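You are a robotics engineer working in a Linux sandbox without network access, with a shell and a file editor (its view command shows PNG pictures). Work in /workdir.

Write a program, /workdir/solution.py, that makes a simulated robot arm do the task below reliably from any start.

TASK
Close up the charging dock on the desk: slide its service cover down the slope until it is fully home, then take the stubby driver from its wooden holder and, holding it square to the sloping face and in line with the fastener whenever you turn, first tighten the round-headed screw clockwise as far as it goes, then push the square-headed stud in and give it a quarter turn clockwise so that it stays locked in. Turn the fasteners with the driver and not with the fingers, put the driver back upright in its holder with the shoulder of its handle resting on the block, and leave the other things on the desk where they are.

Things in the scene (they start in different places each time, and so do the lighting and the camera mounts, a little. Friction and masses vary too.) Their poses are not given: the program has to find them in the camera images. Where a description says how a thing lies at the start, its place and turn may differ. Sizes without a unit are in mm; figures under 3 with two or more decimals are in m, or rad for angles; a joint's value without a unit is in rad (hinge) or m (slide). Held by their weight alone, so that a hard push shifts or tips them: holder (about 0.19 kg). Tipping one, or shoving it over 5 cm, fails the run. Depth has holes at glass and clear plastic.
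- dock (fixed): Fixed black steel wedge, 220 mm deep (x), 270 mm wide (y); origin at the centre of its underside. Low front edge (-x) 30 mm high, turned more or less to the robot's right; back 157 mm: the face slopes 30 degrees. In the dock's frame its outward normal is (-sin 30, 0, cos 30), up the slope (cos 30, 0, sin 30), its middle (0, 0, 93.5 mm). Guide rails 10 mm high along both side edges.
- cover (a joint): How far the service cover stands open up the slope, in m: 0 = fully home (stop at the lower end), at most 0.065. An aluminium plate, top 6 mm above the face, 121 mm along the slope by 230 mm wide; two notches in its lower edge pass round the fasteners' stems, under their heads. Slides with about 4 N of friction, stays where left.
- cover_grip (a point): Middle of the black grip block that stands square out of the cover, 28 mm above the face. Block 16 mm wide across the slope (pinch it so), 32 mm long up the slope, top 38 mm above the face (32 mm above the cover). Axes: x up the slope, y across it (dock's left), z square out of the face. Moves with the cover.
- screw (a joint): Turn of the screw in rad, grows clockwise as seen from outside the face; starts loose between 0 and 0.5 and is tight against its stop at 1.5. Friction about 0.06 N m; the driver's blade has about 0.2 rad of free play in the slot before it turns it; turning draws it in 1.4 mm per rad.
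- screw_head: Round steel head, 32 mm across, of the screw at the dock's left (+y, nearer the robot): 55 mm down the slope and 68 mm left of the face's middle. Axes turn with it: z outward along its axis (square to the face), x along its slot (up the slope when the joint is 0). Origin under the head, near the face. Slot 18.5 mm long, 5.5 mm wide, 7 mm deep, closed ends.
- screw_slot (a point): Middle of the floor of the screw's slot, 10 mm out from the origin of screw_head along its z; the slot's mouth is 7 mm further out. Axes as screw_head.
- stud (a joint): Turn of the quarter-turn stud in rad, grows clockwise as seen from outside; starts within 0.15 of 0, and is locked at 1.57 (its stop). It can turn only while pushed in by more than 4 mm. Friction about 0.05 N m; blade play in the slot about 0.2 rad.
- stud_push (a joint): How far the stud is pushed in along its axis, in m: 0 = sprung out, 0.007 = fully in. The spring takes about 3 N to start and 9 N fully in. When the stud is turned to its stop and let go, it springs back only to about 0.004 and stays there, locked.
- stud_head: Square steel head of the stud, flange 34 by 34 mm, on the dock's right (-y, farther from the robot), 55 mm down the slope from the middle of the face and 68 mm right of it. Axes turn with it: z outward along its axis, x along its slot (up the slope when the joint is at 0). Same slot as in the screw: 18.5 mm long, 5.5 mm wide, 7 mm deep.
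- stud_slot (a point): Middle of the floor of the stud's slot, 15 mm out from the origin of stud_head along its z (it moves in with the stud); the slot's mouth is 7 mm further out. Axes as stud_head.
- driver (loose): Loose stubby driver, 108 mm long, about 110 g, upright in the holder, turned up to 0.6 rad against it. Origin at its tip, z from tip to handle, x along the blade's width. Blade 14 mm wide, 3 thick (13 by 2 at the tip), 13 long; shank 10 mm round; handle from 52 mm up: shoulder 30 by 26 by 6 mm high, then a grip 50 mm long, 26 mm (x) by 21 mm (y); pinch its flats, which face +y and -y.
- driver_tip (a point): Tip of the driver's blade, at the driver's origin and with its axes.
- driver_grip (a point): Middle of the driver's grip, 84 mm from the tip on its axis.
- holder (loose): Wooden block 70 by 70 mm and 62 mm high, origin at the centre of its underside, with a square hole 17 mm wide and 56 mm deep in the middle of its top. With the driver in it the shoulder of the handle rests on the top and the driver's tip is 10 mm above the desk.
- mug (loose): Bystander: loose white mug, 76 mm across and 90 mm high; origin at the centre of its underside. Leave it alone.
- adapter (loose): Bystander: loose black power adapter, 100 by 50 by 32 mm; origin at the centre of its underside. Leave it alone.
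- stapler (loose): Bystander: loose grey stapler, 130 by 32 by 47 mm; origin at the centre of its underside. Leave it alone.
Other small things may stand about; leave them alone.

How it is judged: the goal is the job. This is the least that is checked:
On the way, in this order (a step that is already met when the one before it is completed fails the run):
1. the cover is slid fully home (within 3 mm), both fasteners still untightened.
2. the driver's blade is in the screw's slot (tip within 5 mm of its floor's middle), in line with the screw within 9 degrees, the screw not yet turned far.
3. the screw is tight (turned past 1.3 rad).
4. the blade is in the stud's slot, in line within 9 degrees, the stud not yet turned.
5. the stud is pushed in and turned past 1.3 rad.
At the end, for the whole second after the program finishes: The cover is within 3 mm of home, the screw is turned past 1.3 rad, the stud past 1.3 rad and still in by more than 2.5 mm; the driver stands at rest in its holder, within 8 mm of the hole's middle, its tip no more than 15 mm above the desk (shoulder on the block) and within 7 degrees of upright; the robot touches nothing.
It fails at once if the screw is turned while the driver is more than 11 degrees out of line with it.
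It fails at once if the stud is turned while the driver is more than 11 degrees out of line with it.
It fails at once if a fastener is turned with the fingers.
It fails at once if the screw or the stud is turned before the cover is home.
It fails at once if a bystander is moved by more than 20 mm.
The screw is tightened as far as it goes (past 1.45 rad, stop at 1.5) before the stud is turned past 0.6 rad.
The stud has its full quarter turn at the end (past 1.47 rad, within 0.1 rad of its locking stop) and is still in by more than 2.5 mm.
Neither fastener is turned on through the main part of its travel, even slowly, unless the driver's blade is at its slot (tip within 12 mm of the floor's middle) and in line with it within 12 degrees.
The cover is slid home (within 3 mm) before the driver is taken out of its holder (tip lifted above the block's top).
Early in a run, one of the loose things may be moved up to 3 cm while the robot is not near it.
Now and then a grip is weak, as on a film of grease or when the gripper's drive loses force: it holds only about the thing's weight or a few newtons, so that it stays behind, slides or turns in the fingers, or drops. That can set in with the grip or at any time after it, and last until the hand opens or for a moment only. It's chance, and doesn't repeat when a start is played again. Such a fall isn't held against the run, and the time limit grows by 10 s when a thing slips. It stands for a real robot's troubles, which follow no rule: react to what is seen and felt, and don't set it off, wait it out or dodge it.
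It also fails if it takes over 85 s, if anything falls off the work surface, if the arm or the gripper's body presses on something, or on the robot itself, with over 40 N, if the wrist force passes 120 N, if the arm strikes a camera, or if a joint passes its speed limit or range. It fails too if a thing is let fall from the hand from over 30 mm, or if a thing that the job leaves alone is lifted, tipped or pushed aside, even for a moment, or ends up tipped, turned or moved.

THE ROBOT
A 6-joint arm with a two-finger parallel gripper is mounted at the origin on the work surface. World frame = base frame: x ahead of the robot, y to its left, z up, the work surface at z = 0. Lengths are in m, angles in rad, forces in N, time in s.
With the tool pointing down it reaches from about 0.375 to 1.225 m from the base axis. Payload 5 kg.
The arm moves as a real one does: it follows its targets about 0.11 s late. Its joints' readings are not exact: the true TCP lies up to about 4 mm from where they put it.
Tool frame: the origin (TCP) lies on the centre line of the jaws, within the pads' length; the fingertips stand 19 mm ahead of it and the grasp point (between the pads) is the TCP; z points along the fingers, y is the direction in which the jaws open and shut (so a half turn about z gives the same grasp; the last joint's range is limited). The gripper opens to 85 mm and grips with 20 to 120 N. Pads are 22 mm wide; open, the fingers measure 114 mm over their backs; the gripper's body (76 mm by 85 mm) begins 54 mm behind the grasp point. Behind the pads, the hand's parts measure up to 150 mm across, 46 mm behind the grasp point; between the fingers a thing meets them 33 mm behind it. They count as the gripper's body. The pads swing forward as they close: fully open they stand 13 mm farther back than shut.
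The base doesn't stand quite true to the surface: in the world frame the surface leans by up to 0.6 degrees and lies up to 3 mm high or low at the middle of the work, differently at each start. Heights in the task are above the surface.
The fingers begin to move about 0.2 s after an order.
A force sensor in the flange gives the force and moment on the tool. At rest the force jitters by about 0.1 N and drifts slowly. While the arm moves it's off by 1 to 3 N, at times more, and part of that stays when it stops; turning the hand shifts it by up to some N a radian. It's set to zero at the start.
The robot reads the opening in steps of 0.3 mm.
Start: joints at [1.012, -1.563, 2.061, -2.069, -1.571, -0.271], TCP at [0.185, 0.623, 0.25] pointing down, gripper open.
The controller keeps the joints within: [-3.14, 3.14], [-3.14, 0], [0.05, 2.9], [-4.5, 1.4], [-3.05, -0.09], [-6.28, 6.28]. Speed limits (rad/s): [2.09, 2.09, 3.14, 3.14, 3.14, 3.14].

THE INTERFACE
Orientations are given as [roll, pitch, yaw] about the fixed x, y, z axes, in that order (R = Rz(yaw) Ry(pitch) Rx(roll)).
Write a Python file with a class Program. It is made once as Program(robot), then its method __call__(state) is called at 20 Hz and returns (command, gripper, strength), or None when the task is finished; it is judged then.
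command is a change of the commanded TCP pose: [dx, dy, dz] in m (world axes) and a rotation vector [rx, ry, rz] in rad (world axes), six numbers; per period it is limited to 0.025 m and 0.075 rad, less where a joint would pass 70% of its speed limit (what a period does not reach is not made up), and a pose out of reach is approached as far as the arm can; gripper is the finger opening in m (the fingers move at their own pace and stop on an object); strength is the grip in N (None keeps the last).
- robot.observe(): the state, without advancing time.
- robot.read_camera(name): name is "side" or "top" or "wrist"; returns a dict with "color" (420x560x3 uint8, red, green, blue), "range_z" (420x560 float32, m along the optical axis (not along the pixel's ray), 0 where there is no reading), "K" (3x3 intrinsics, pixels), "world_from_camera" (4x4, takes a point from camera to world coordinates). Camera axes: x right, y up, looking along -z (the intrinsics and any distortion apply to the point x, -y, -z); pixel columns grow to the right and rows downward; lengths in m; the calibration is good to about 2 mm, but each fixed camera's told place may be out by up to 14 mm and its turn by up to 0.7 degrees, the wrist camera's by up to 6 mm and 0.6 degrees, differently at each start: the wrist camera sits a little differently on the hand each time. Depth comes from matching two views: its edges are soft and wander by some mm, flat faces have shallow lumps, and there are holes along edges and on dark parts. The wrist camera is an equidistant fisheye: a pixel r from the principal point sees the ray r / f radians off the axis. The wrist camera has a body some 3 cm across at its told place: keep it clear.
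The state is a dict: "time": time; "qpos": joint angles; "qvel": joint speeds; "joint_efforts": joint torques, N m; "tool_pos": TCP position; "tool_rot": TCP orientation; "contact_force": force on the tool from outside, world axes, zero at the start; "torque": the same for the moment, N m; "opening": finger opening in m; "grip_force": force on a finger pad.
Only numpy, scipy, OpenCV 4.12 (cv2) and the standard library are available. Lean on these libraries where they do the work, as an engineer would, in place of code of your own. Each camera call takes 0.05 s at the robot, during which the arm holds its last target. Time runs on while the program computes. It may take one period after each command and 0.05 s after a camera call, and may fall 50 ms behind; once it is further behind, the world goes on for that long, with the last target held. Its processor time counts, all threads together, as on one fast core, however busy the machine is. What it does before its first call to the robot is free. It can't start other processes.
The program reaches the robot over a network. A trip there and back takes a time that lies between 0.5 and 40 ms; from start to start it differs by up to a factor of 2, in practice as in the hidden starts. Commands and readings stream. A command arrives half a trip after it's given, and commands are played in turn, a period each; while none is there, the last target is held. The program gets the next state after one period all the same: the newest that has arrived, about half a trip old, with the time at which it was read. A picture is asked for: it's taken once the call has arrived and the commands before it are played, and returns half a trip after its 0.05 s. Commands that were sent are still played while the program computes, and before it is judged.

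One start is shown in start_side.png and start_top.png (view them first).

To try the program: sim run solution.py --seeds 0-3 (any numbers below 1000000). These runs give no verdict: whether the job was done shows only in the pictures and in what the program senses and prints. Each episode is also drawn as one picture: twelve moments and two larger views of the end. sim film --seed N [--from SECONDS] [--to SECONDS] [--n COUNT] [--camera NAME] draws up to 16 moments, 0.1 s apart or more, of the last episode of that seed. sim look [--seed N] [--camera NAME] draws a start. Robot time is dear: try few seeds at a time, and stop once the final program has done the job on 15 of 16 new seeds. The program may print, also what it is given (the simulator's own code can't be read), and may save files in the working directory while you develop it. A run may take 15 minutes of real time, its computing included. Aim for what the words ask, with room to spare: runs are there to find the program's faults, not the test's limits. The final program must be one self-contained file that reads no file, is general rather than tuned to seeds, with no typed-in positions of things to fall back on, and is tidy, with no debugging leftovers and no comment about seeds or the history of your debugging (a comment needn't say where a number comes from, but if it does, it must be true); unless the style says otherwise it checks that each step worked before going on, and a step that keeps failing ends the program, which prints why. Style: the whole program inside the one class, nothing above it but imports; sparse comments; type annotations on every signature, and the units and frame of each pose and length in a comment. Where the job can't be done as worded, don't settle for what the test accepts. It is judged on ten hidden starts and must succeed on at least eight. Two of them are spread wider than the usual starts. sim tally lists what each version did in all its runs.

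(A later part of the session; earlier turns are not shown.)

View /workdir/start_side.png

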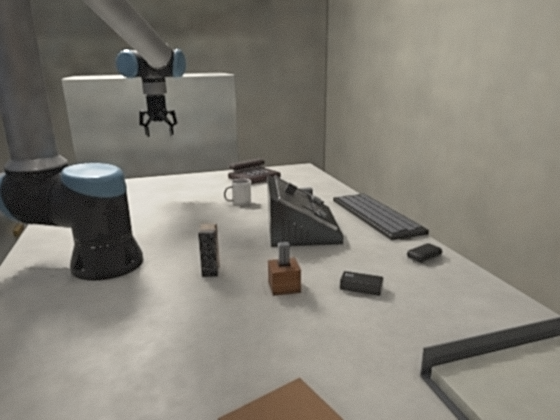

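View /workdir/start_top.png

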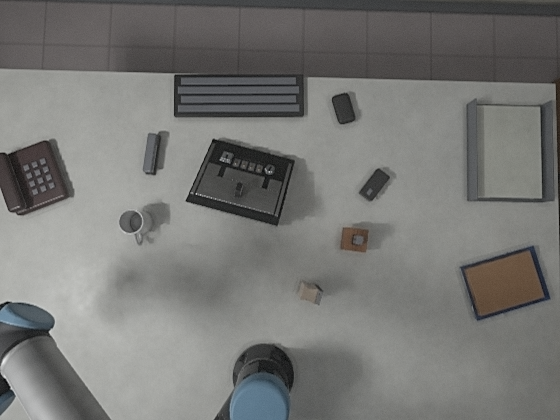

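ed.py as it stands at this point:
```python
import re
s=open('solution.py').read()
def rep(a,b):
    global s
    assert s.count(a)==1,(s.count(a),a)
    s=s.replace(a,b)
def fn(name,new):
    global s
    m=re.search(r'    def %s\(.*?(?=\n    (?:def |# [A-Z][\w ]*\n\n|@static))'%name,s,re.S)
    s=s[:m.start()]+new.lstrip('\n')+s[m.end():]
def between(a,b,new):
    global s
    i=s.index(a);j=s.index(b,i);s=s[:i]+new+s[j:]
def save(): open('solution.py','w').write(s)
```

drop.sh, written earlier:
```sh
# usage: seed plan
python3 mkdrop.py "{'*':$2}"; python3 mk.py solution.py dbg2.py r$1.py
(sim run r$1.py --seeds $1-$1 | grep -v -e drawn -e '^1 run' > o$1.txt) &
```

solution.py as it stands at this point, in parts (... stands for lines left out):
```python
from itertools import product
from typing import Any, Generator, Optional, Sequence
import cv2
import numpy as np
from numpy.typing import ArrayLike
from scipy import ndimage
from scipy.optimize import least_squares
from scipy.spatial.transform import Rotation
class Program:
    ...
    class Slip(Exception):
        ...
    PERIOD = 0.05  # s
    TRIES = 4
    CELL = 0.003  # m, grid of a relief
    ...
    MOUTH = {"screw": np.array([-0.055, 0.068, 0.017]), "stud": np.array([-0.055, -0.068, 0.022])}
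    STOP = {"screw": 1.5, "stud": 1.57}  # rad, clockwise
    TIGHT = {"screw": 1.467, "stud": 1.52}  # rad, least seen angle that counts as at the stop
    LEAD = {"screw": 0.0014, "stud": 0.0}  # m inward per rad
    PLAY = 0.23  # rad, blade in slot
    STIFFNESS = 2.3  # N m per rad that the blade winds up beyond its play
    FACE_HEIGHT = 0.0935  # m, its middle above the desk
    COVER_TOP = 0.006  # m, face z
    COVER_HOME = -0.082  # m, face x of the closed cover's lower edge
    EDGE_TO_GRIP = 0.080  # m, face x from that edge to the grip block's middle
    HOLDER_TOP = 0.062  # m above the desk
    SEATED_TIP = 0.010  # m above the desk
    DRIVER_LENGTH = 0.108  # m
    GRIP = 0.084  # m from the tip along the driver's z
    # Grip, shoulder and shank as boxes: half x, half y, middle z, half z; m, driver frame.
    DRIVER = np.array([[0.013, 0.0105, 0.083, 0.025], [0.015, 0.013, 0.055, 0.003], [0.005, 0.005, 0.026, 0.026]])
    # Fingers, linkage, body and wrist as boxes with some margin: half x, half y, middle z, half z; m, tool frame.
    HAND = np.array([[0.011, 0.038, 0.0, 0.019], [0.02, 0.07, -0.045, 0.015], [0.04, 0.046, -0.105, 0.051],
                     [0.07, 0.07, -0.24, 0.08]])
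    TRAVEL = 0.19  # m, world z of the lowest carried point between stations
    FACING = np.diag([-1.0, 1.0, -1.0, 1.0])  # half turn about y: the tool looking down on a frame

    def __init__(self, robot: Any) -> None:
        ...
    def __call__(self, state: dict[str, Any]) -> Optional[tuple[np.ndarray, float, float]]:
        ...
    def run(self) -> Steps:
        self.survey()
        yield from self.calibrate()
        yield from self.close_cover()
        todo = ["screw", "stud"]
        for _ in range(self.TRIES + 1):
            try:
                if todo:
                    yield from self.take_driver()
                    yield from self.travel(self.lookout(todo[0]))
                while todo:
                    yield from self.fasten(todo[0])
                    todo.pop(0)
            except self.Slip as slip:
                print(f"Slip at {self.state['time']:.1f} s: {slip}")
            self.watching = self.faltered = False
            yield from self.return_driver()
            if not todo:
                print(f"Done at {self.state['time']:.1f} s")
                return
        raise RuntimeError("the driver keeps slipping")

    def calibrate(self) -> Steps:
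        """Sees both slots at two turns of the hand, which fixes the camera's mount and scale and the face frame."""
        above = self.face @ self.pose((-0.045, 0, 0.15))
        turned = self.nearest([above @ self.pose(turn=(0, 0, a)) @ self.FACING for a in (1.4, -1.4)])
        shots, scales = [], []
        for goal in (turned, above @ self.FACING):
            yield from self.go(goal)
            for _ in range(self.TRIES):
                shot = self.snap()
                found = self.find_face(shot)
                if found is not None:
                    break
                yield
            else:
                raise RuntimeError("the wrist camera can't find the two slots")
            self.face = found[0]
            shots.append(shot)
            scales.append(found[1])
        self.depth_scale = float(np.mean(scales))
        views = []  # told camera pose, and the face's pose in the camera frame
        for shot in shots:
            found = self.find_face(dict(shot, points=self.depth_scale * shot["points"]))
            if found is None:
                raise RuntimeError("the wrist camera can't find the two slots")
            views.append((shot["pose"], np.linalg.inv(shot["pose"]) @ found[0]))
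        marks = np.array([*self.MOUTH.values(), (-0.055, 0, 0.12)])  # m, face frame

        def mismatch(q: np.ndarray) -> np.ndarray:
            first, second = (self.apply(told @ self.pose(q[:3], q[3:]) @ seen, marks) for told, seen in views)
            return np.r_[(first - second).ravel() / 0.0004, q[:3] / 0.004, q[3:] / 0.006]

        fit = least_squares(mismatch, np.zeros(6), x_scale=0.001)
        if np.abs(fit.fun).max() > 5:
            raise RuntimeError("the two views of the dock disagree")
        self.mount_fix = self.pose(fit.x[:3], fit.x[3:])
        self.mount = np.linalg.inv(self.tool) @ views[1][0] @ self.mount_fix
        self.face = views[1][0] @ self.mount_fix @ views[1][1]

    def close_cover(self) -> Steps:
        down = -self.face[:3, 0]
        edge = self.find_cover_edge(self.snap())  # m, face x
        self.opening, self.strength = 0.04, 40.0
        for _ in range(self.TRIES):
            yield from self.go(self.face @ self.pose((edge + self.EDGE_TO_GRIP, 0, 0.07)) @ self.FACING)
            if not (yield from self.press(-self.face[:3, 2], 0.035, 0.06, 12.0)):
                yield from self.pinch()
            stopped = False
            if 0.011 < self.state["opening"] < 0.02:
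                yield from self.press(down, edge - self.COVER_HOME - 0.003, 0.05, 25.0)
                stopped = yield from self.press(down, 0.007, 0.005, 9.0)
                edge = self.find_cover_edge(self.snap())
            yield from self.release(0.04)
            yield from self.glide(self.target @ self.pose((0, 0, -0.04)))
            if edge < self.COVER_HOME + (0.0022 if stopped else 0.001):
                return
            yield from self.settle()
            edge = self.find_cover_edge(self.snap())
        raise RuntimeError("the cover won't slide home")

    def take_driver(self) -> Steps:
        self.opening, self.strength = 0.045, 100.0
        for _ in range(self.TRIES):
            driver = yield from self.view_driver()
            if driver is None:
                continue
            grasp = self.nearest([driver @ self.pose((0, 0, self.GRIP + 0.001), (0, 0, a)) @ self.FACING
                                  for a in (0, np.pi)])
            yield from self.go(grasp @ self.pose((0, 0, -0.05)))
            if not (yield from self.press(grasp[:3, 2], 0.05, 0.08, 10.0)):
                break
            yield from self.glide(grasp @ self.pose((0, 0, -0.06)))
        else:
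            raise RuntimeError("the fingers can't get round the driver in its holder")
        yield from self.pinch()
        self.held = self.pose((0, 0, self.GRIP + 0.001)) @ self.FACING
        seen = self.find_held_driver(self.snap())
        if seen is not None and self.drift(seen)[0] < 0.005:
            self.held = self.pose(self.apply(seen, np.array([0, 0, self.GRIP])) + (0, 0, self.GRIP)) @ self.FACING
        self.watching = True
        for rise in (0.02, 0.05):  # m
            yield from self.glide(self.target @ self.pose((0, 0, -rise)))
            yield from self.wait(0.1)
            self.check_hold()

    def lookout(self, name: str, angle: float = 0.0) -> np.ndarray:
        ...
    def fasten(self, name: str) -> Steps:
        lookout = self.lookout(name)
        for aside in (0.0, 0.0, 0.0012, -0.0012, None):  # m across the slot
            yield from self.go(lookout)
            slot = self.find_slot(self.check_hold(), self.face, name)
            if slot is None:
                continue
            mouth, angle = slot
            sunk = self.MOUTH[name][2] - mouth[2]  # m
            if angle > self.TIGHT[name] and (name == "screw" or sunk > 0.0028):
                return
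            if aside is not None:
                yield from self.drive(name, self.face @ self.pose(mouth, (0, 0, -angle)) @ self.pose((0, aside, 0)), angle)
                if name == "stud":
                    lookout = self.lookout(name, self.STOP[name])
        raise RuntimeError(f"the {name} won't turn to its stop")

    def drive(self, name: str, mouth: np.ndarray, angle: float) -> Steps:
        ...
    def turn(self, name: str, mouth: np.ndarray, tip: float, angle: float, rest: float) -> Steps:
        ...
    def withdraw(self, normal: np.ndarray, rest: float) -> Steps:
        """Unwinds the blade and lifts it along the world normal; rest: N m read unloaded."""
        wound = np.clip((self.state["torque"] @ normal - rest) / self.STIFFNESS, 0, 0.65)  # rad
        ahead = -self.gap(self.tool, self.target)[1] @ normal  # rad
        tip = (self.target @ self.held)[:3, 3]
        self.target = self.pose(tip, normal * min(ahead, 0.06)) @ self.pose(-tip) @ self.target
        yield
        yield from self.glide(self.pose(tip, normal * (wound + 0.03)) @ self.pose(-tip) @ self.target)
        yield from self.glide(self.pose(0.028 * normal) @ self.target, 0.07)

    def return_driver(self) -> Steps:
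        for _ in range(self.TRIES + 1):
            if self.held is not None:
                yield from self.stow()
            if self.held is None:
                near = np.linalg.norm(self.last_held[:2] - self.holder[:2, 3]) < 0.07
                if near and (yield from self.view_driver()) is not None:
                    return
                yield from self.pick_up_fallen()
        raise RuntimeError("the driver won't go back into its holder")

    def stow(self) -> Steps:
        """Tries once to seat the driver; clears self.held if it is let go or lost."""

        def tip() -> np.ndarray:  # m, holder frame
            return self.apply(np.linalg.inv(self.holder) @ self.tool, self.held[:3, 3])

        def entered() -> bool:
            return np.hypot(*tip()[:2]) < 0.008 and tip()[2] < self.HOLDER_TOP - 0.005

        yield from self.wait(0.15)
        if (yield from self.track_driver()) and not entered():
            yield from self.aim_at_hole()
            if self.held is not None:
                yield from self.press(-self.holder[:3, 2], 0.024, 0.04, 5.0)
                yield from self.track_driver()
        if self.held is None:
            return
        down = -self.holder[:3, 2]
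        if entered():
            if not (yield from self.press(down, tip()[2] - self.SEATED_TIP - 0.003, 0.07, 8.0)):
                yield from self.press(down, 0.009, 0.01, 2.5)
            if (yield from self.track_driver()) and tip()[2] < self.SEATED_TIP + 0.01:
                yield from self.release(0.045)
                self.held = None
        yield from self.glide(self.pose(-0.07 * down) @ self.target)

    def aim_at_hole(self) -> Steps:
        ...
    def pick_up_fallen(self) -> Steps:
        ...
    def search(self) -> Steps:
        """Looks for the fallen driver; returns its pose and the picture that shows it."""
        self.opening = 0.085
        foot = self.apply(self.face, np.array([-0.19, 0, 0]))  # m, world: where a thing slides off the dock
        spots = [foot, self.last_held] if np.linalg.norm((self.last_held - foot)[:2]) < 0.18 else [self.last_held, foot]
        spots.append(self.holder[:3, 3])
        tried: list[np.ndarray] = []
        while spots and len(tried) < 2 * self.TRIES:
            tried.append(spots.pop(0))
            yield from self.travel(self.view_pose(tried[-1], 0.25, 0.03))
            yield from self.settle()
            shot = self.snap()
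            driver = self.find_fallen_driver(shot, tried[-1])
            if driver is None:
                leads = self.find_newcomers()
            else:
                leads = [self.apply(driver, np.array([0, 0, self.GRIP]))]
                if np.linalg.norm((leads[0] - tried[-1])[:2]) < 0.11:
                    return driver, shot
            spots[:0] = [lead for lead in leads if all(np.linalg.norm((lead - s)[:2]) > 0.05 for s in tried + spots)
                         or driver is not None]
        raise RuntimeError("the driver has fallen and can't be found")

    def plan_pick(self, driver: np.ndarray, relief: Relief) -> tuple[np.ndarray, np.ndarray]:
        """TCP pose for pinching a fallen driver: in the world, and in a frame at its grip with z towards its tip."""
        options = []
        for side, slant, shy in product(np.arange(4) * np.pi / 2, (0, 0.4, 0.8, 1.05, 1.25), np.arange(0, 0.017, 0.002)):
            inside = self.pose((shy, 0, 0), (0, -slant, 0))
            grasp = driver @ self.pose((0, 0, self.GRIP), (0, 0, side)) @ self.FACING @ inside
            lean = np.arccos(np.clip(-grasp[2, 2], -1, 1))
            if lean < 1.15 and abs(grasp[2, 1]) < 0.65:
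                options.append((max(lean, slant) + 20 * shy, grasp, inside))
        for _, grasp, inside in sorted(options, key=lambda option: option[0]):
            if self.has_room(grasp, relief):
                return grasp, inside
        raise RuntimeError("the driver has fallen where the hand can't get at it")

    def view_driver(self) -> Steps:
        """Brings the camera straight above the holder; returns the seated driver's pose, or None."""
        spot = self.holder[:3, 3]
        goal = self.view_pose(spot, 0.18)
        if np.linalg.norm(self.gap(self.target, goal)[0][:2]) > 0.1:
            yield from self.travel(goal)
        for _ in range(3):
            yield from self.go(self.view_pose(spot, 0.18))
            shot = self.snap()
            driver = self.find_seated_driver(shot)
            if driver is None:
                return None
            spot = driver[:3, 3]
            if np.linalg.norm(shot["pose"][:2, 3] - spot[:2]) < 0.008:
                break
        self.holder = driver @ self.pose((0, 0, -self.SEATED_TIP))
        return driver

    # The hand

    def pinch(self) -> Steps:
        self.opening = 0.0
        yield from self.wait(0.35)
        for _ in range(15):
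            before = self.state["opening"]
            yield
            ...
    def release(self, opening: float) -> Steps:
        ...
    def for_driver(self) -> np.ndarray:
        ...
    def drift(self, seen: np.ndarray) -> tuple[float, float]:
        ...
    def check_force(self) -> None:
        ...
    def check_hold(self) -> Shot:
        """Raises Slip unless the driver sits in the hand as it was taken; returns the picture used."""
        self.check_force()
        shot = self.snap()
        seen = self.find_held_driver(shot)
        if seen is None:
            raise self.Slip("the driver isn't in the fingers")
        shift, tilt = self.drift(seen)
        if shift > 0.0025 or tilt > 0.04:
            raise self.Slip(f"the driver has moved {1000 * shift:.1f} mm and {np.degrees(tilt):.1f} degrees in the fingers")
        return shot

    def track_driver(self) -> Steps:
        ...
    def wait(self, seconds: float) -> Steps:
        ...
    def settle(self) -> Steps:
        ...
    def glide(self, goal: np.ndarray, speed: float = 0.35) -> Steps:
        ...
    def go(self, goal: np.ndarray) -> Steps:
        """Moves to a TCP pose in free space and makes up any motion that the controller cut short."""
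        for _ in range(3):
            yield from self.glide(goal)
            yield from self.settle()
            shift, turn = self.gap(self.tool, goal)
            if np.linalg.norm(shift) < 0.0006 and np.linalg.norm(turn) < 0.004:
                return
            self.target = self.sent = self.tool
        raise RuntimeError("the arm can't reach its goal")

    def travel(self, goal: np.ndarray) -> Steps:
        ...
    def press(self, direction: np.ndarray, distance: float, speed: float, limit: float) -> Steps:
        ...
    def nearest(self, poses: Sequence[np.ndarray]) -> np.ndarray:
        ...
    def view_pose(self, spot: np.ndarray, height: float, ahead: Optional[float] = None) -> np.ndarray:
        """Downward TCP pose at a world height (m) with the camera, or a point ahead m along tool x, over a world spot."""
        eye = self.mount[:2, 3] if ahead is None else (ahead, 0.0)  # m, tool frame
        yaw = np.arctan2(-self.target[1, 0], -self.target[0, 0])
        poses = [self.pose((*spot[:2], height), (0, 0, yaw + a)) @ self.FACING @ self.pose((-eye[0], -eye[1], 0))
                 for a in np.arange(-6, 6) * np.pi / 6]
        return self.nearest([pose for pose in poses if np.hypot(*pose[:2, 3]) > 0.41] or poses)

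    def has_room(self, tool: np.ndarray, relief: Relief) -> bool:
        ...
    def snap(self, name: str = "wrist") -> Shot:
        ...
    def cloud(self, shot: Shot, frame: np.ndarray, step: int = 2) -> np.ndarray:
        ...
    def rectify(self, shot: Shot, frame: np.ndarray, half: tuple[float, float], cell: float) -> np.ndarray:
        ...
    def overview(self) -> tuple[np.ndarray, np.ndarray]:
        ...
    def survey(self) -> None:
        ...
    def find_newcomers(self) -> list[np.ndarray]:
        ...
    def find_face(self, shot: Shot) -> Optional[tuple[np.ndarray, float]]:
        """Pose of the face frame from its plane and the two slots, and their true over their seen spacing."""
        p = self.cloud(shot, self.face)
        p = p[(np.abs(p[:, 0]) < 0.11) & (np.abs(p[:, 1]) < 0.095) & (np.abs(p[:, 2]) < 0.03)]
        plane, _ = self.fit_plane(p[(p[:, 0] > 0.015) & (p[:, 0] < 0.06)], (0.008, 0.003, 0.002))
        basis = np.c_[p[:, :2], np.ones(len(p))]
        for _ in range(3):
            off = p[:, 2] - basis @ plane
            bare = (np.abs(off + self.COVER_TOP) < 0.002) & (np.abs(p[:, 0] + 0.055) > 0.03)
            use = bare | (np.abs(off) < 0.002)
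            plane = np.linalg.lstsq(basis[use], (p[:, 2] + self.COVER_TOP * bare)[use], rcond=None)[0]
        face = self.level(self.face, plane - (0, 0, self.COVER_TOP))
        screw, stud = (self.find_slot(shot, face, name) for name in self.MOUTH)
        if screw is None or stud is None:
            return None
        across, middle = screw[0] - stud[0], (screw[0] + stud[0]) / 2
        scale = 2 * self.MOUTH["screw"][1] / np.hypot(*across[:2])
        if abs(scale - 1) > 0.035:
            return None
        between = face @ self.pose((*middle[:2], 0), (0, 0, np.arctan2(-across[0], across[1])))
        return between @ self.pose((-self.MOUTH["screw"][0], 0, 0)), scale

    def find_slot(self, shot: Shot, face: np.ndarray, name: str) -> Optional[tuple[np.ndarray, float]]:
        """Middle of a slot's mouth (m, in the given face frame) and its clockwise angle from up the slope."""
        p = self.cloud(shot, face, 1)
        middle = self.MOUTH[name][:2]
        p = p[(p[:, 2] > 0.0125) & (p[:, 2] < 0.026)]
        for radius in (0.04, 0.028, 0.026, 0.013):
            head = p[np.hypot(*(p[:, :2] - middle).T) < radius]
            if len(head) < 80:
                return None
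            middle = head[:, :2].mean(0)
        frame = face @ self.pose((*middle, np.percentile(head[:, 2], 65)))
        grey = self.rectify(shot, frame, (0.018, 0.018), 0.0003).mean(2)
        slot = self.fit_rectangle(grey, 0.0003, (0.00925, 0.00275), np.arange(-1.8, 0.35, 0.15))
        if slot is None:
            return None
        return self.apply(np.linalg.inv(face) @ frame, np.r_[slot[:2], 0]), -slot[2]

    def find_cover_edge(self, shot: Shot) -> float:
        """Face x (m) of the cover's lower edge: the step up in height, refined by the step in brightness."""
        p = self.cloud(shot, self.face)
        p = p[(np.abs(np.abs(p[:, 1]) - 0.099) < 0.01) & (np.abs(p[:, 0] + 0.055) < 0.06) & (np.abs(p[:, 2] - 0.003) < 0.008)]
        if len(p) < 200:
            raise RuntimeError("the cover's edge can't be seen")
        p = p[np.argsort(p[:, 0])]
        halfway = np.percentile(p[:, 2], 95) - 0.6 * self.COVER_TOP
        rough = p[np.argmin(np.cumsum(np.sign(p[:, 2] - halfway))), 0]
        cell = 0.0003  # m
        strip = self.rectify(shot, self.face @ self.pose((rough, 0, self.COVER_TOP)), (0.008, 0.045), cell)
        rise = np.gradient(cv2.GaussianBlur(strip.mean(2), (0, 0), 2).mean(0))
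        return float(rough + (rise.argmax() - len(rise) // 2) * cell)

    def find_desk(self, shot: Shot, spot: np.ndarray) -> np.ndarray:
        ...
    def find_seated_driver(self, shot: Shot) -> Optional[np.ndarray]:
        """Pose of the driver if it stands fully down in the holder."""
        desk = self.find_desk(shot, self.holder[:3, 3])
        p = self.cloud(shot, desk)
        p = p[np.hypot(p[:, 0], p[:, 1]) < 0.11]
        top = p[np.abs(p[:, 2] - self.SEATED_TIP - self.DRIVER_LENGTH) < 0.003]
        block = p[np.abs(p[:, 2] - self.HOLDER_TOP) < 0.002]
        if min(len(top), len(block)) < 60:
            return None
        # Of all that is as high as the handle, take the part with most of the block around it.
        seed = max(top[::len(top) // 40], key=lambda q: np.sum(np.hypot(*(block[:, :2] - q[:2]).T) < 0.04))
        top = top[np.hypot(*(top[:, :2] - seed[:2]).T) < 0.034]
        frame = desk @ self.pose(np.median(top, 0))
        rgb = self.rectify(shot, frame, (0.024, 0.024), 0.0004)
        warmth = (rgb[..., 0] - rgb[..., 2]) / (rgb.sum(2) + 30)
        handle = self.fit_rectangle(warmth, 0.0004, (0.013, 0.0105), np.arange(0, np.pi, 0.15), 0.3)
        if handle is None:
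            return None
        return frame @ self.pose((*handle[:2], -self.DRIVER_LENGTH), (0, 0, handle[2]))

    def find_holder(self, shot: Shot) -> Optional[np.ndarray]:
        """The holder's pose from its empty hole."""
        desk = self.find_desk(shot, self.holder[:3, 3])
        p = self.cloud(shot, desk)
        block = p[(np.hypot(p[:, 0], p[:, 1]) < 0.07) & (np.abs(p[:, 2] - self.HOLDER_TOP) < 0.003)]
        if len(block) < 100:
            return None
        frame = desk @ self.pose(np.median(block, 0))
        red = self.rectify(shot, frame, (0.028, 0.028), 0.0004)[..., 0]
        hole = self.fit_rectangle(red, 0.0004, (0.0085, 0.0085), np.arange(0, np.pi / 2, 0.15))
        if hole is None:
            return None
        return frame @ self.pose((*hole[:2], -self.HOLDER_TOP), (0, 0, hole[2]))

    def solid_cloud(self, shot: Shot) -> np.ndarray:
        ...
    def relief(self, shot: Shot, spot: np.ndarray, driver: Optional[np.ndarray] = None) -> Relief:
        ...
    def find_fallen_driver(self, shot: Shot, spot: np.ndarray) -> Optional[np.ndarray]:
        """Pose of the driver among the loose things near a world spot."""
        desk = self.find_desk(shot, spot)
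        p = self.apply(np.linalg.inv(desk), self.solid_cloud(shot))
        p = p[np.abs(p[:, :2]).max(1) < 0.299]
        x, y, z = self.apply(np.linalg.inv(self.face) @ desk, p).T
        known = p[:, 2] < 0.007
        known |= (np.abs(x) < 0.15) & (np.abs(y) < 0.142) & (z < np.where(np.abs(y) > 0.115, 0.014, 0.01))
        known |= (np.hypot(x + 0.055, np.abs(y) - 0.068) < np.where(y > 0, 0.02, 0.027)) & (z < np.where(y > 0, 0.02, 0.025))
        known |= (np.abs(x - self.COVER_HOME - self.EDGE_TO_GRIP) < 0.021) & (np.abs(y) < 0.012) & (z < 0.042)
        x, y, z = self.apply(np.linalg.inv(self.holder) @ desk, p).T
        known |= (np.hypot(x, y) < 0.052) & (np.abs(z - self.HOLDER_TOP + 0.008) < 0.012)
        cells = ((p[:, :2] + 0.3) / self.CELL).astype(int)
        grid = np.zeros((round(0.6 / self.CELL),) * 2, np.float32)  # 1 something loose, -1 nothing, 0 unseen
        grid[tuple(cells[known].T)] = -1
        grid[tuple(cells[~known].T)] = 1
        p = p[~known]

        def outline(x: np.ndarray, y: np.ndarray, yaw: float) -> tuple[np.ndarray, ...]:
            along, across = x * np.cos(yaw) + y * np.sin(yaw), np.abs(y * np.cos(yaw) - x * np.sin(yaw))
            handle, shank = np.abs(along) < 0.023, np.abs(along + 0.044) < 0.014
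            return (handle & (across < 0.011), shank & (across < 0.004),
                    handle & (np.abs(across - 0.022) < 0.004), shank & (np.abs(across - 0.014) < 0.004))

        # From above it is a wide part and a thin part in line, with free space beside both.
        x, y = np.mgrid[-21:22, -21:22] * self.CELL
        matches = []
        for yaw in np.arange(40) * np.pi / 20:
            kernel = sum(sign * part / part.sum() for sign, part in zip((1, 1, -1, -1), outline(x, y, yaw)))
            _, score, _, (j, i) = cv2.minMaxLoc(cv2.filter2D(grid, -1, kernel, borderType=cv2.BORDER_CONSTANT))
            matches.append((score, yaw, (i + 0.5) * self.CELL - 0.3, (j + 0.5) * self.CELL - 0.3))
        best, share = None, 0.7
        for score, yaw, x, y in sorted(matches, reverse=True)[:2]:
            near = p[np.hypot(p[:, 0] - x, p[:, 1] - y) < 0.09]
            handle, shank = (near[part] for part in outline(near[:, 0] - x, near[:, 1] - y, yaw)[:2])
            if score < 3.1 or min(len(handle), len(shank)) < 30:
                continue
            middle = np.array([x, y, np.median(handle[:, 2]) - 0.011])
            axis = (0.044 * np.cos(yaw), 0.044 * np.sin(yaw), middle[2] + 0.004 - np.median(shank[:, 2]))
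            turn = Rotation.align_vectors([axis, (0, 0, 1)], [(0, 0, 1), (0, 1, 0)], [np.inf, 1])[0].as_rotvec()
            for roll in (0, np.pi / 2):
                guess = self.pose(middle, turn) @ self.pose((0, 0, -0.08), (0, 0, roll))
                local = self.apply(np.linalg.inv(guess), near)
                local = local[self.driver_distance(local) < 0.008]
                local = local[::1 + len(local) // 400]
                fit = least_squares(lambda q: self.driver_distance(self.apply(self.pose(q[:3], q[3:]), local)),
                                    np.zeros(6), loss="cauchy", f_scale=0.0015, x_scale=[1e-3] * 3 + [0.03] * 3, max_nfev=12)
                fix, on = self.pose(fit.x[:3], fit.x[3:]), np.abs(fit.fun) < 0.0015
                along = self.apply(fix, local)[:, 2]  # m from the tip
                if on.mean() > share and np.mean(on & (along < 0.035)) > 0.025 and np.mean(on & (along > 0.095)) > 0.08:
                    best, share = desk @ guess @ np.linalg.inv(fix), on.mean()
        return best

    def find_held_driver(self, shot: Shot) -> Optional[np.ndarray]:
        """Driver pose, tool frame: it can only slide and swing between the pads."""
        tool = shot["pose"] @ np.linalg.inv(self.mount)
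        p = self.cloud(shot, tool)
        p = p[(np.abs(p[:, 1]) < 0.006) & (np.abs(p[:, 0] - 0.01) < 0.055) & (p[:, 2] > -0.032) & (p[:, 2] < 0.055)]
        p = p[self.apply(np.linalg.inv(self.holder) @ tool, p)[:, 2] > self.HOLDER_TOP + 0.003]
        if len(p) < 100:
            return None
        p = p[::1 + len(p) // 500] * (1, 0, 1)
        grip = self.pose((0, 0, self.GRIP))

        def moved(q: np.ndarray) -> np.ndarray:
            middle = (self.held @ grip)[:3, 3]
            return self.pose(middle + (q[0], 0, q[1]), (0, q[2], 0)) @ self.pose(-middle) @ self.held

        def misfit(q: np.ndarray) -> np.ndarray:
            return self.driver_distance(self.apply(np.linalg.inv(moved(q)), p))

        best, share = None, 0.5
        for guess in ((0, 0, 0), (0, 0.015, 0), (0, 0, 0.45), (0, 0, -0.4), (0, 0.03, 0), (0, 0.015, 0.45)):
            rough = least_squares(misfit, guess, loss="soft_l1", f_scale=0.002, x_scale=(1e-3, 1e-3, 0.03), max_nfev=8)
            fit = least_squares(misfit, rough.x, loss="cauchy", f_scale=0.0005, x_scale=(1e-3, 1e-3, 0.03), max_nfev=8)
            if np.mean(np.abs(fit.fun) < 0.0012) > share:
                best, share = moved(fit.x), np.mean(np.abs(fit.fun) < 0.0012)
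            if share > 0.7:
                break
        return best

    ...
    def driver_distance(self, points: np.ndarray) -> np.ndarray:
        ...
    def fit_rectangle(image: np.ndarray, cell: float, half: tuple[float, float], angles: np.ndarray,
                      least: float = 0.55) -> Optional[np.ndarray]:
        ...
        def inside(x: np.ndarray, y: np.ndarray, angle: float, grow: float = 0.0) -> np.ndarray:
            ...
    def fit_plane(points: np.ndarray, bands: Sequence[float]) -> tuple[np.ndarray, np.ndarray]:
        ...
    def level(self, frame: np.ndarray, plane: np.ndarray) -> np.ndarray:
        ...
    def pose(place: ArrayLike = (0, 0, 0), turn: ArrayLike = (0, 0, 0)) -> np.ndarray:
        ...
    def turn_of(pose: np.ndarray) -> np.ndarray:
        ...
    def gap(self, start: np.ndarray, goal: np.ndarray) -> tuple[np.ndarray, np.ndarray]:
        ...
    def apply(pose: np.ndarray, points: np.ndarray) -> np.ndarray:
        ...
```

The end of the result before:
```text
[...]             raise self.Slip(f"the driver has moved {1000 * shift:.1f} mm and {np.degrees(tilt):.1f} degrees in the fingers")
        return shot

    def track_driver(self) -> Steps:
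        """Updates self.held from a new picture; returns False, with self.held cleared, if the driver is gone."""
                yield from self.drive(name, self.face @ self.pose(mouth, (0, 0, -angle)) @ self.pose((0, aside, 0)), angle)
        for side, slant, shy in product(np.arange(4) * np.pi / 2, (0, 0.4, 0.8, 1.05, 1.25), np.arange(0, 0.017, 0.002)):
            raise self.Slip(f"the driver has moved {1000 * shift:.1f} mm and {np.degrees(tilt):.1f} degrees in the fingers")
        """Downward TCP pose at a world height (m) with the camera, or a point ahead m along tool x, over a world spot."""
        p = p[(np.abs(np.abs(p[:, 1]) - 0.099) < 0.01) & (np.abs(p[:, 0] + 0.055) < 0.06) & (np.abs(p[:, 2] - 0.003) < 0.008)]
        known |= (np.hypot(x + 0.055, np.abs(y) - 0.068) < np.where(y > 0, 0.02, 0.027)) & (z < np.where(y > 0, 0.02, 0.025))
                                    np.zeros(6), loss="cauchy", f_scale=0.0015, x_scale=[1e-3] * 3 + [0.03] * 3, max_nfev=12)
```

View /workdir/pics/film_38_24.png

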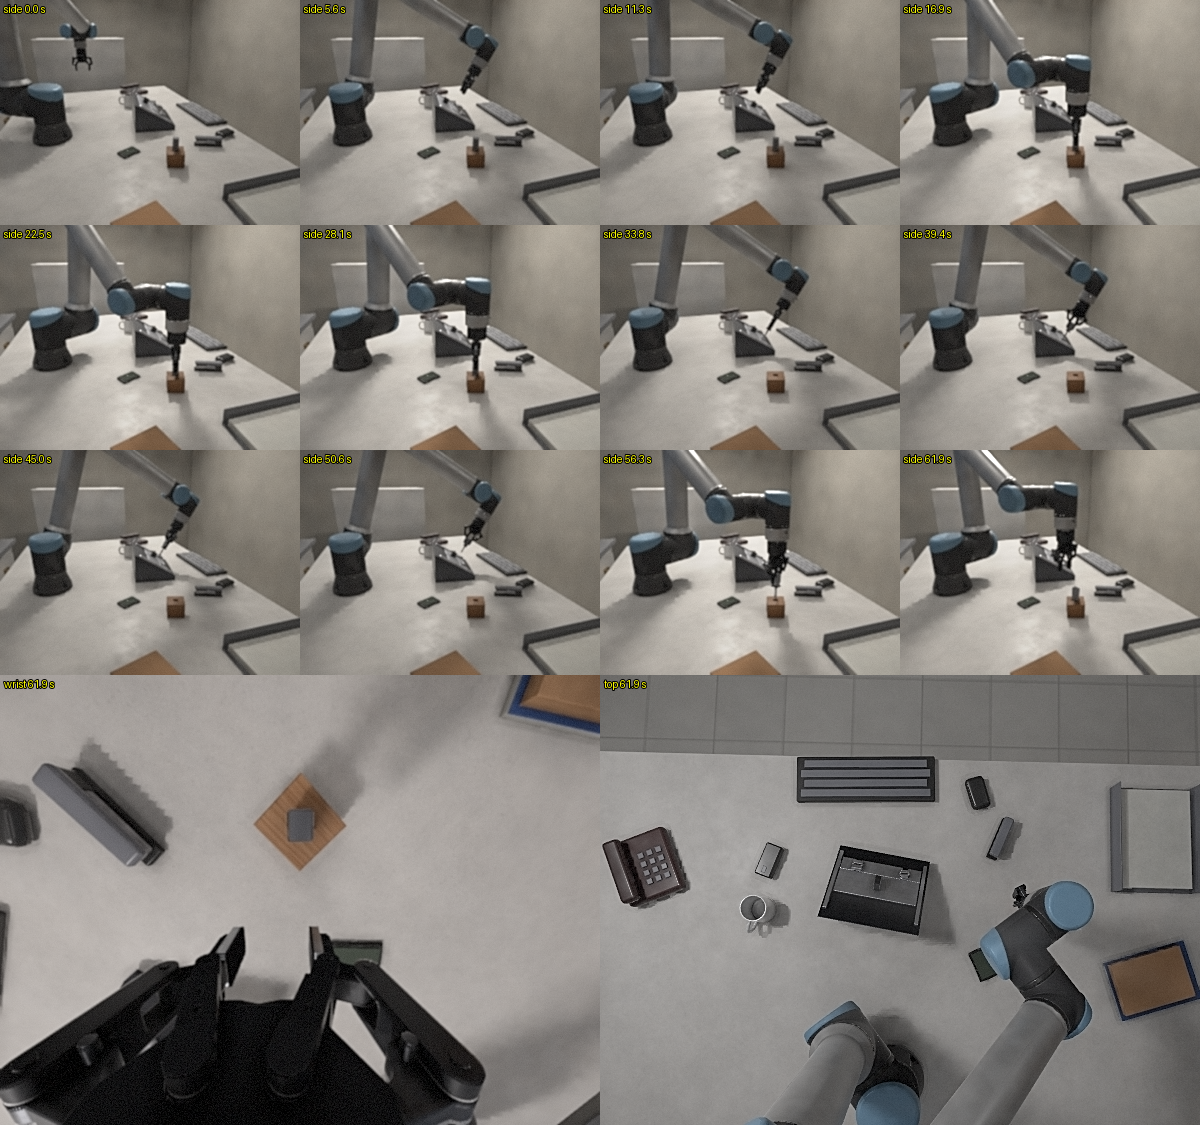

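```bash
cd /workdir; python3 - <<'E'
from ed import *
rep('''        for _ in range(self.TRIES + 1):
            if self.held is not None:
                yield from self.stow()
''','''        for attempt in range(self.TRIES + 1):
            if self.held is not None:
                yield from self.stow(attempt == 0)
''')
rep('''    def stow(self) -> Steps:''','''    def stow(self, first_try: bool) -> Steps:''')
rep('''            yield from self.aim_at_hole()
''','''            if first_try and np.hypot(*tip()[:2]) < 0.008:
                # Only just lifted out: straight back the way it came.
                overs = [self.holder @ self.pose((0, 0, self.HOLDER_TOP + 0.008), (0, 0, a)) for a in (0, np.pi)]
                yield from self.go(self.nearest([over @ self.for_driver() for over in overs]))
            else:
                yield from self.aim_at_hole()
''')
between('''        for _ in range(3):
            yield from self.go(self.view_pose(spot, 0.18))''','''
    # The hand''','''        for _ in range(self.TRIES):
            yield from self.go(self.view_pose(spot, 0.18))
            shot = self.snap()
            driver = self.find_seated_driver(shot)
            if driver is not None:
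                spot = driver[:3, 3]
                if np.linalg.norm(shot["pose"][:2, 3] - spot[:2]) < 0.008:
                    self.holder = driver @ self.pose((0, 0, -self.SEATED_TIP))
                    return driver
        return None
''')
rep('''            if driver is None:
                continue
            grasp''','''            if driver is None:
                raise RuntimeError("the driver can't be seen in its holder")
            grasp''')
rep('''        spot = self.holder[:3, 3]
        goal''','''        spot = self.holder[:3, 3]  # m, world
        goal''')
rep(" as boxes with some margin:"," as boxes:")
rep('''                yield from self.drive(name, self.face @ self.pose(mouth, (0, 0, -angle)) @ self.pose((0, aside, 0)), angle)
''','''                aim = self.face @ self.pose(mouth, (0, 0, -angle)) @ self.pose((0, aside, 0))
                yield from self.drive(name, aim, angle)
''')
rep("            mouth, angle = slot\n","            mouth, angle = slot  # m, face frame; rad\n")
rep('''        for side, slant, shy in product(np.arange(4) * np.pi / 2, (0, 0.4, 0.8, 1.05, 1.25), np.arange(0, 0.017, 0.002)):
''','''        offsets = np.arange(0, 0.017, 0.002)  # m from the driver's axis, to keep the fingertips off the ground
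        for side, slant, shy in product(np.arange(4) * np.pi / 2, (0, 0.4, 0.8, 1.05, 1.25), offsets):
''')
rep('''f"the driver has moved {1000 * shift:.1f} mm and {np.degrees(tilt):.1f} degrees in the fingers"''','''f"the driver has moved {1000 * shift:.1f} mm and {tilt:.2f} rad in the fingers"''')
rep('''"""Downward TCP pose at a world height (m) with the camera, or a point ahead m along tool x, over a world spot."""''','''"""Downward TCP pose at a world z (m) with the camera, or a point ahead m along tool x, over a world spot."""''')
rep('''        p = p[(np.abs(np.abs(p[:, 1]) - 0.099) < 0.01) & (np.abs(p[:, 0] + 0.055) < 0.06) & (np.abs(p[:, 2] - 0.003) < 0.008)]
''','''        beside_heads = (np.abs(np.abs(p[:, 1]) - 0.099) < 0.01) & (np.abs(p[:, 0] + 0.055) < 0.06)
        p = p[beside_heads & (np.abs(p[:, 2] - 0.003) < 0.008)]
''')
between('''        x, y, z = self.apply(np.linalg.inv(self.face) @ desk, p).T''','''        cells = ''','''        known = p[:, 2] < 0.007
        x, y, z = self.apply(np.linalg.inv(self.face) @ desk, p).T  # m, face frame
        known |= (np.abs(x) < 0.15) & (np.abs(y) < 0.142) & (z < np.where(np.abs(y) > 0.115, 0.014, 0.01))
        for mouth, radius in zip(self.MOUTH.values(), (0.02, 0.027)):
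            known |= (np.hypot(x - mouth[0], y - mouth[1]) < radius) & (z < mouth[2] + 0.003)
        known |= (np.abs(x - self.COVER_HOME - self.EDGE_TO_GRIP) < 0.021) & (np.abs(y) < 0.012) & (z < 0.042)
        x, y, z = self.apply(np.linalg.inv(self.holder) @ desk, p).T  # m, holder frame
        known |= (np.hypot(x, y) < 0.052) & (np.abs(z - self.HOLDER_TOP + 0.008) < 0.012)
''')
rep('''        p = self.apply(np.linalg.inv(desk), self.solid_cloud(shot))
''','''        p = self.apply(np.linalg.inv(desk), self.solid_cloud(shot))  # m, desk frame
''')
rep('''                                    np.zeros(6), loss="cauchy", f_scale=0.0015, x_scale=[1e-3] * 3 + [0.03] * 3, max_nfev=12)''','''                                    np.zeros(6), loss="cauchy", f_scale=0.0015, max_nfev=12,
                                    x_scale=[1e-3] * 3 + [0.03] * 3)''')
rep('''                local = self.apply(np.linalg.inv(guess), near)
''','''                local = self.apply(np.linalg.inv(guess), near)  # m, guessed driver frame
''')
rep("        p = self.cloud(shot, tool)\n","        p = self.cloud(shot, tool)  # m, tool frame\n")
rep("        p = self.cloud(shot, face, 1)\n","        p = self.cloud(shot, face, 1)  # m, face frame\n")
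rep("        tip = (self.target @ self.held)[:3, 3]\n","        tip = (self.target @ self.held)[:3, 3]  # m, world\n")
rep("        def mismatch(q: np.ndarray) -> np.ndarray:","        def mismatch(q: np.ndarray) -> np.ndarray:  # q: shift (m) and turn (rad), told camera frame")
rep("        def moved(q: np.ndarray) -> np.ndarray:","        def moved(q: np.ndarray) -> np.ndarray:  # q: slide along tool x and z (m), swing about tool y (rad)")
import ed
ed.s=ed.s.replace("        p = self.cloud(shot, self.face)\n","        p = self.cloud(shot, self.face)  # m, face frame\n").replace("        p = self.cloud(shot, desk)\n","        p = self.cloud(shot, desk)  # m, desk frame\n")
save()
E
awk 'length>120' solution.py; sed -n '/def track_driver/,$p' solution.py | sed -n 1,110p
. ./drop.sh 30 "('close_cover/press',26,30,.021)"; . ./drop.sh 31 "('take_driver/glide',12,1,.0222)"; . ./drop.sh 32 "('drive/turn',55,1,.0222)"; . ./drop.sh 33 "('travel/glide',96,8,.035)"; wait; cat o3[0-3].txt
```

```text
    def track_driver(self) -> Steps:
        """Updates self.held from a new picture; returns False, with self.held cleared, if the driver is gone."""
        for _ in range(self.TRIES):
            if self.state["opening"] < 0.008:
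                self.held, self.opening = None, 0.045
                return False
            seen = self.find_held_driver(self.snap())
            if seen is not None:
                self.held = seen
                break
            yield from self.wait(0.15)
        return True

    # Motion

    def wait(self, seconds: float) -> Steps:
        for _ in range(round(seconds / self.PERIOD)):
            yield

    def settle(self) -> Steps:
        for i in range(14):
            yield
            if i >= 2 and np.abs(self.state["qvel"]).max() < 0.008:
                return

    def glide(self, goal: np.ndarray, speed: float = 0.35) -> Steps:
        """Straight, eased move to a TCP pose; speed: m/s. Slows to a halt if the grip falters."""
        start = self.target
        shift, turn = self.gap(start, goal)
        count = int(np.ceil(max(np.linalg.norm(shift) / speed, np.linalg.norm(turn) / 1.3, 1e-3) / self.PERIOD))
        pace = np.convolve(np.ones(count), np.hanning(min(2 * count, 8) + 2)[1:-1])
        done, brake = 0.0, 1.0
        for step in pace / pace.sum():
            brake -= 0.2 * self.faltered
            if brake < 0.1:
                break
            done += step * brake
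            self.target = self.pose(start[:3, 3] + done * shift, done * turn) @ self.pose(turn=self.turn_of(start))
            yield
        self.check_force()

    def go(self, goal: np.ndarray) -> Steps:
        """Moves to a TCP pose in free space and makes up any motion that the controller cut short."""
        for _ in range(3):
            yield from self.glide(goal)
            yield from self.settle()
            shift, turn = self.gap(self.tool, goal)
            if np.linalg.norm(shift) < 0.0006 and np.linalg.norm(turn) < 0.004:
                return
            self.target = self.sent = self.tool
        raise RuntimeError("the arm can't reach its goal")

    def travel(self, goal: np.ndarray) -> Steps:
        """Rises and crosses the desk to a place above a TCP pose."""
        height = self.TRAVEL + (0.02 if self.held is None else self.GRIP)  # m, world z of the TCP
        start, goal = (self.pose((0, 0, max(height - pose[2, 3], 0))) @ pose for pose in (self.target, goal))
        yield from self.glide(start)
        # Go the long way round if the last joint would wind up towards its limit.
        swing = np.arctan2(goal[1, 3], goal[0, 3]) - np.arctan2(start[1, 3], start[0, 3])
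        last_joint = self.state["qpos"][5] + swing - self.gap(start, goal)[1][2]
        if abs(last_joint) > 3.7:
            yield from self.glide(start @ self.pose(turn=(0, 0, -3.1 * np.sign(last_joint))))
        yield from self.glide(goal)

    def press(self, direction: np.ndarray, distance: float, speed: float, limit: float) -> Steps:
        """Moves along a world direction (m, m/s) until it is resisted by limit N; returns whether it was."""
        start, rest = self.target, self.state["contact_force"]
        count = int(np.ceil(max(distance, 0) / (speed * self.PERIOD)))
        for i in range(1, count + 6):
            self.target = self.pose(direction * max(distance, 0) * min(i / max(count, 1), 1)) @ start
            yield
            self.check_force()
            if (rest - self.state["contact_force"]) @ direction > limit:
                reached = (self.tool[:3, 3] - start[:3, 3]) @ direction
                self.target = self.pose(direction * reached) @ start
                yield from self.wait(0.2)
                return True
        return False

    def nearest(self, poses: Sequence[np.ndarray]) -> np.ndarray:
        """The TCP pose that needs the least turn of the hand."""
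        return min(poses, key=lambda pose: np.linalg.norm(self.gap(self.target, pose)[1]))

    def view_pose(self, spot: np.ndarray, height: float, ahead: Optional[float] = None) -> np.ndarray:
        """Downward TCP pose at a world z (m) with the camera, or a point ahead m along tool x, over a world spot."""
        eye = self.mount[:2, 3] if ahead is None else (ahead, 0.0)  # m, tool frame
        yaw = np.arctan2(-self.target[1, 0], -self.target[0, 0])
        poses = [self.pose((*spot[:2], height), (0, 0, yaw + a)) @ self.FACING @ self.pose((-eye[0], -eye[1], 0))
                 for a in np.arange(-6, 6) * np.pi / 6]
        return self.nearest([pose for pose in poses if np.hypot(*pose[:2, 3]) > 0.41] or poses)

    def has_room(self, tool: np.ndarray, relief: Relief) -> bool:
        """Whether hand and wrist at a TCP pose clear everything below them and leave the arm room to fold."""
        cube = np.array(list(product(np.linspace(-1, 1, 7), repeat=3)))
        parts = [cube * box[[0, 1, 3]] + (0, 0, box[2]) for box in self.HAND] + [0.022 * cube + self.mount[:3, 3]]
        wrist = self.apply(tool, np.array([0, 0, -0.27]))  # m, world
        outward = np.cross(tool[:3, 2], (-wrist[1], wrist[0], 0))
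        forearm_end = wrist - 0.12 * outward / np.linalg.norm(outward)
        points = np.vstack([self.apply(tool, np.vstack(parts)), forearm_end + 0.07 * cube])
        heights, corner = relief
        i, j = np.clip((points[:, :2] - corner) / self.CELL, 0, len(heights) - 1).astype(int).T
        return bool(np.all(points[:, 2] > heights[i, j] + 0.001) and np.hypot(*wrist[:2]) > 0.37)

    # Seeing

    def snap(self, name: str = "wrist") -> Shot:
        """A picture, with "pose" (of the camera) and "points" (m, camera frame) added."""
        shot = dict(self.robot.read_camera(name))
        if name not in self.rays:
            K = shot["K"]
seed 30: ran (52.45 s, 1.4 s of it while the program computed)
  peaks (forces smoothed over 0.04 s; joint_speed as a share of its limit): {'wrist_N': 18.11, 'joint_speed': 0.43}
  printed:
    Done at 50.7 s
    key 526_50 | 4.8 edge -43.2 | 7.9 DROP [0.5331 0.0599 0.1345] | 10.2 edge -69.8 | 11.2 edge -69.4 | 14.4 edge -81.9 | 17.9 seated [10.9  5.   8.8] | 18.4 seated [11.1  5.3  8.6] | 24.6 screw 0.440 h16.9 | 29.8 T1.24 | 33.3 screw 1.479 h15.7 | 34.4 stud 0.131 h21.6 | 40.1 T0.22 | 42.0 stud 1.561 h18.0 | 50.7 seated [-0.2  0.2  9.9]
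seed 31: ran (65.41 s, 1.27 s of it while the program computed)
  peaks (forces smoothed over 0.04 s; joint_speed as a share of its limit): {'wrist_N': 23.13, 'joint_speed': 0.44}
  printed:
    Slip at 21.0 s: the driver has moved 11.7 mm and 0.01 rad in the fingers
    Done at 63.9 s
    key 603_11 | 5.0 edge -22.0 | 10.1 edge -82.4 | 13.8 seated [-11.3 -11.2   9.7] | 14.2 seated [-11.9 -12.1   9.7] | 17.6 DROP [ 0.4455 -0.505   0.1391] | 29.8 seated [ 0.3 -1.4 10.2] | 30.2 seated [ 0.2 -0.1  9.9] | 36.7 screw 0.284 h16.5 | 42.1 T1.08 | 45.7 screw 1.495 h15.2 | 46.8 stud -0.109 h21.7 | 52.9 T0.12 | 54.8 stud 1.575 h18.1 | 63.9 seated [-0.2  0.9  9.5]
seed 32: ran (79.83 s, 1.46 s of it while the program computed)
  peaks (forces smoothed over 0.04 s; joint_speed as a share of its limit): {'wrist_N': 45.03, 'joint_speed': 0.41}
  printed:
    Slip at 27.2 s: the grip has given way
    Stopped at 78.2 s: the screw won't turn to its stop
    key 528_94 | 4.6 edge -22.6 | 9.8 edge -82.1 | 13.3 seated [  4.  -27.8  14.2] | 13.9 seated [  4.7 -29.1  14.4] | 20.4 screw 0.080 h17.1 | 25.5 DROP [ 0.6067 -0.0133  0.1538] | 35.5 seated [-1.1  1.5  9.5] | 35.8 seated [-0.1  0.1 10.1] | 42.5 screw 1.404 h15.5 | 49.0 T0.36 | 52.6 screw 1.361 h15.7 | 59.3 T-0.07 | 62.7 screw 1.316 h15.7 | 67.9 screw 1.296 h15.7 | 74.6 T0.36 | 78.2 screw 1.453 h15.5
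seed 33: ran (56.02 s, 1.31 s of it while the program computed)
  peaks (forces smoothed over 0.04 s; joint_speed as a share of its limit): {'wrist_N': 25.96, 'joint_speed': 0.43}
  printed:
    Stopped at 54.7 s: the holder's hole can't be seen
    key 554_75 | 4.7 edge -36.6 | 9.5 edge -82.3 | 13.3 seated [ 1.9 -7.3  9.8] | 19.8 screw 0.106 h17.2 | 25.2 T1.17 | 28.7 screw 1.488 h15.5 | 29.8 stud -0.073 h21.8 | 35.9 T0.21 | 37.7 stud 1.572 h18.2 | 38.1 DROP [0.7013 0.1454 0.1864] | 43.1 fallen (array([0.81 , 0.115, 0.011]), array([-0.91, -0.41, -0.03]), array([-0.03, -0.01,  1.  ]))
```

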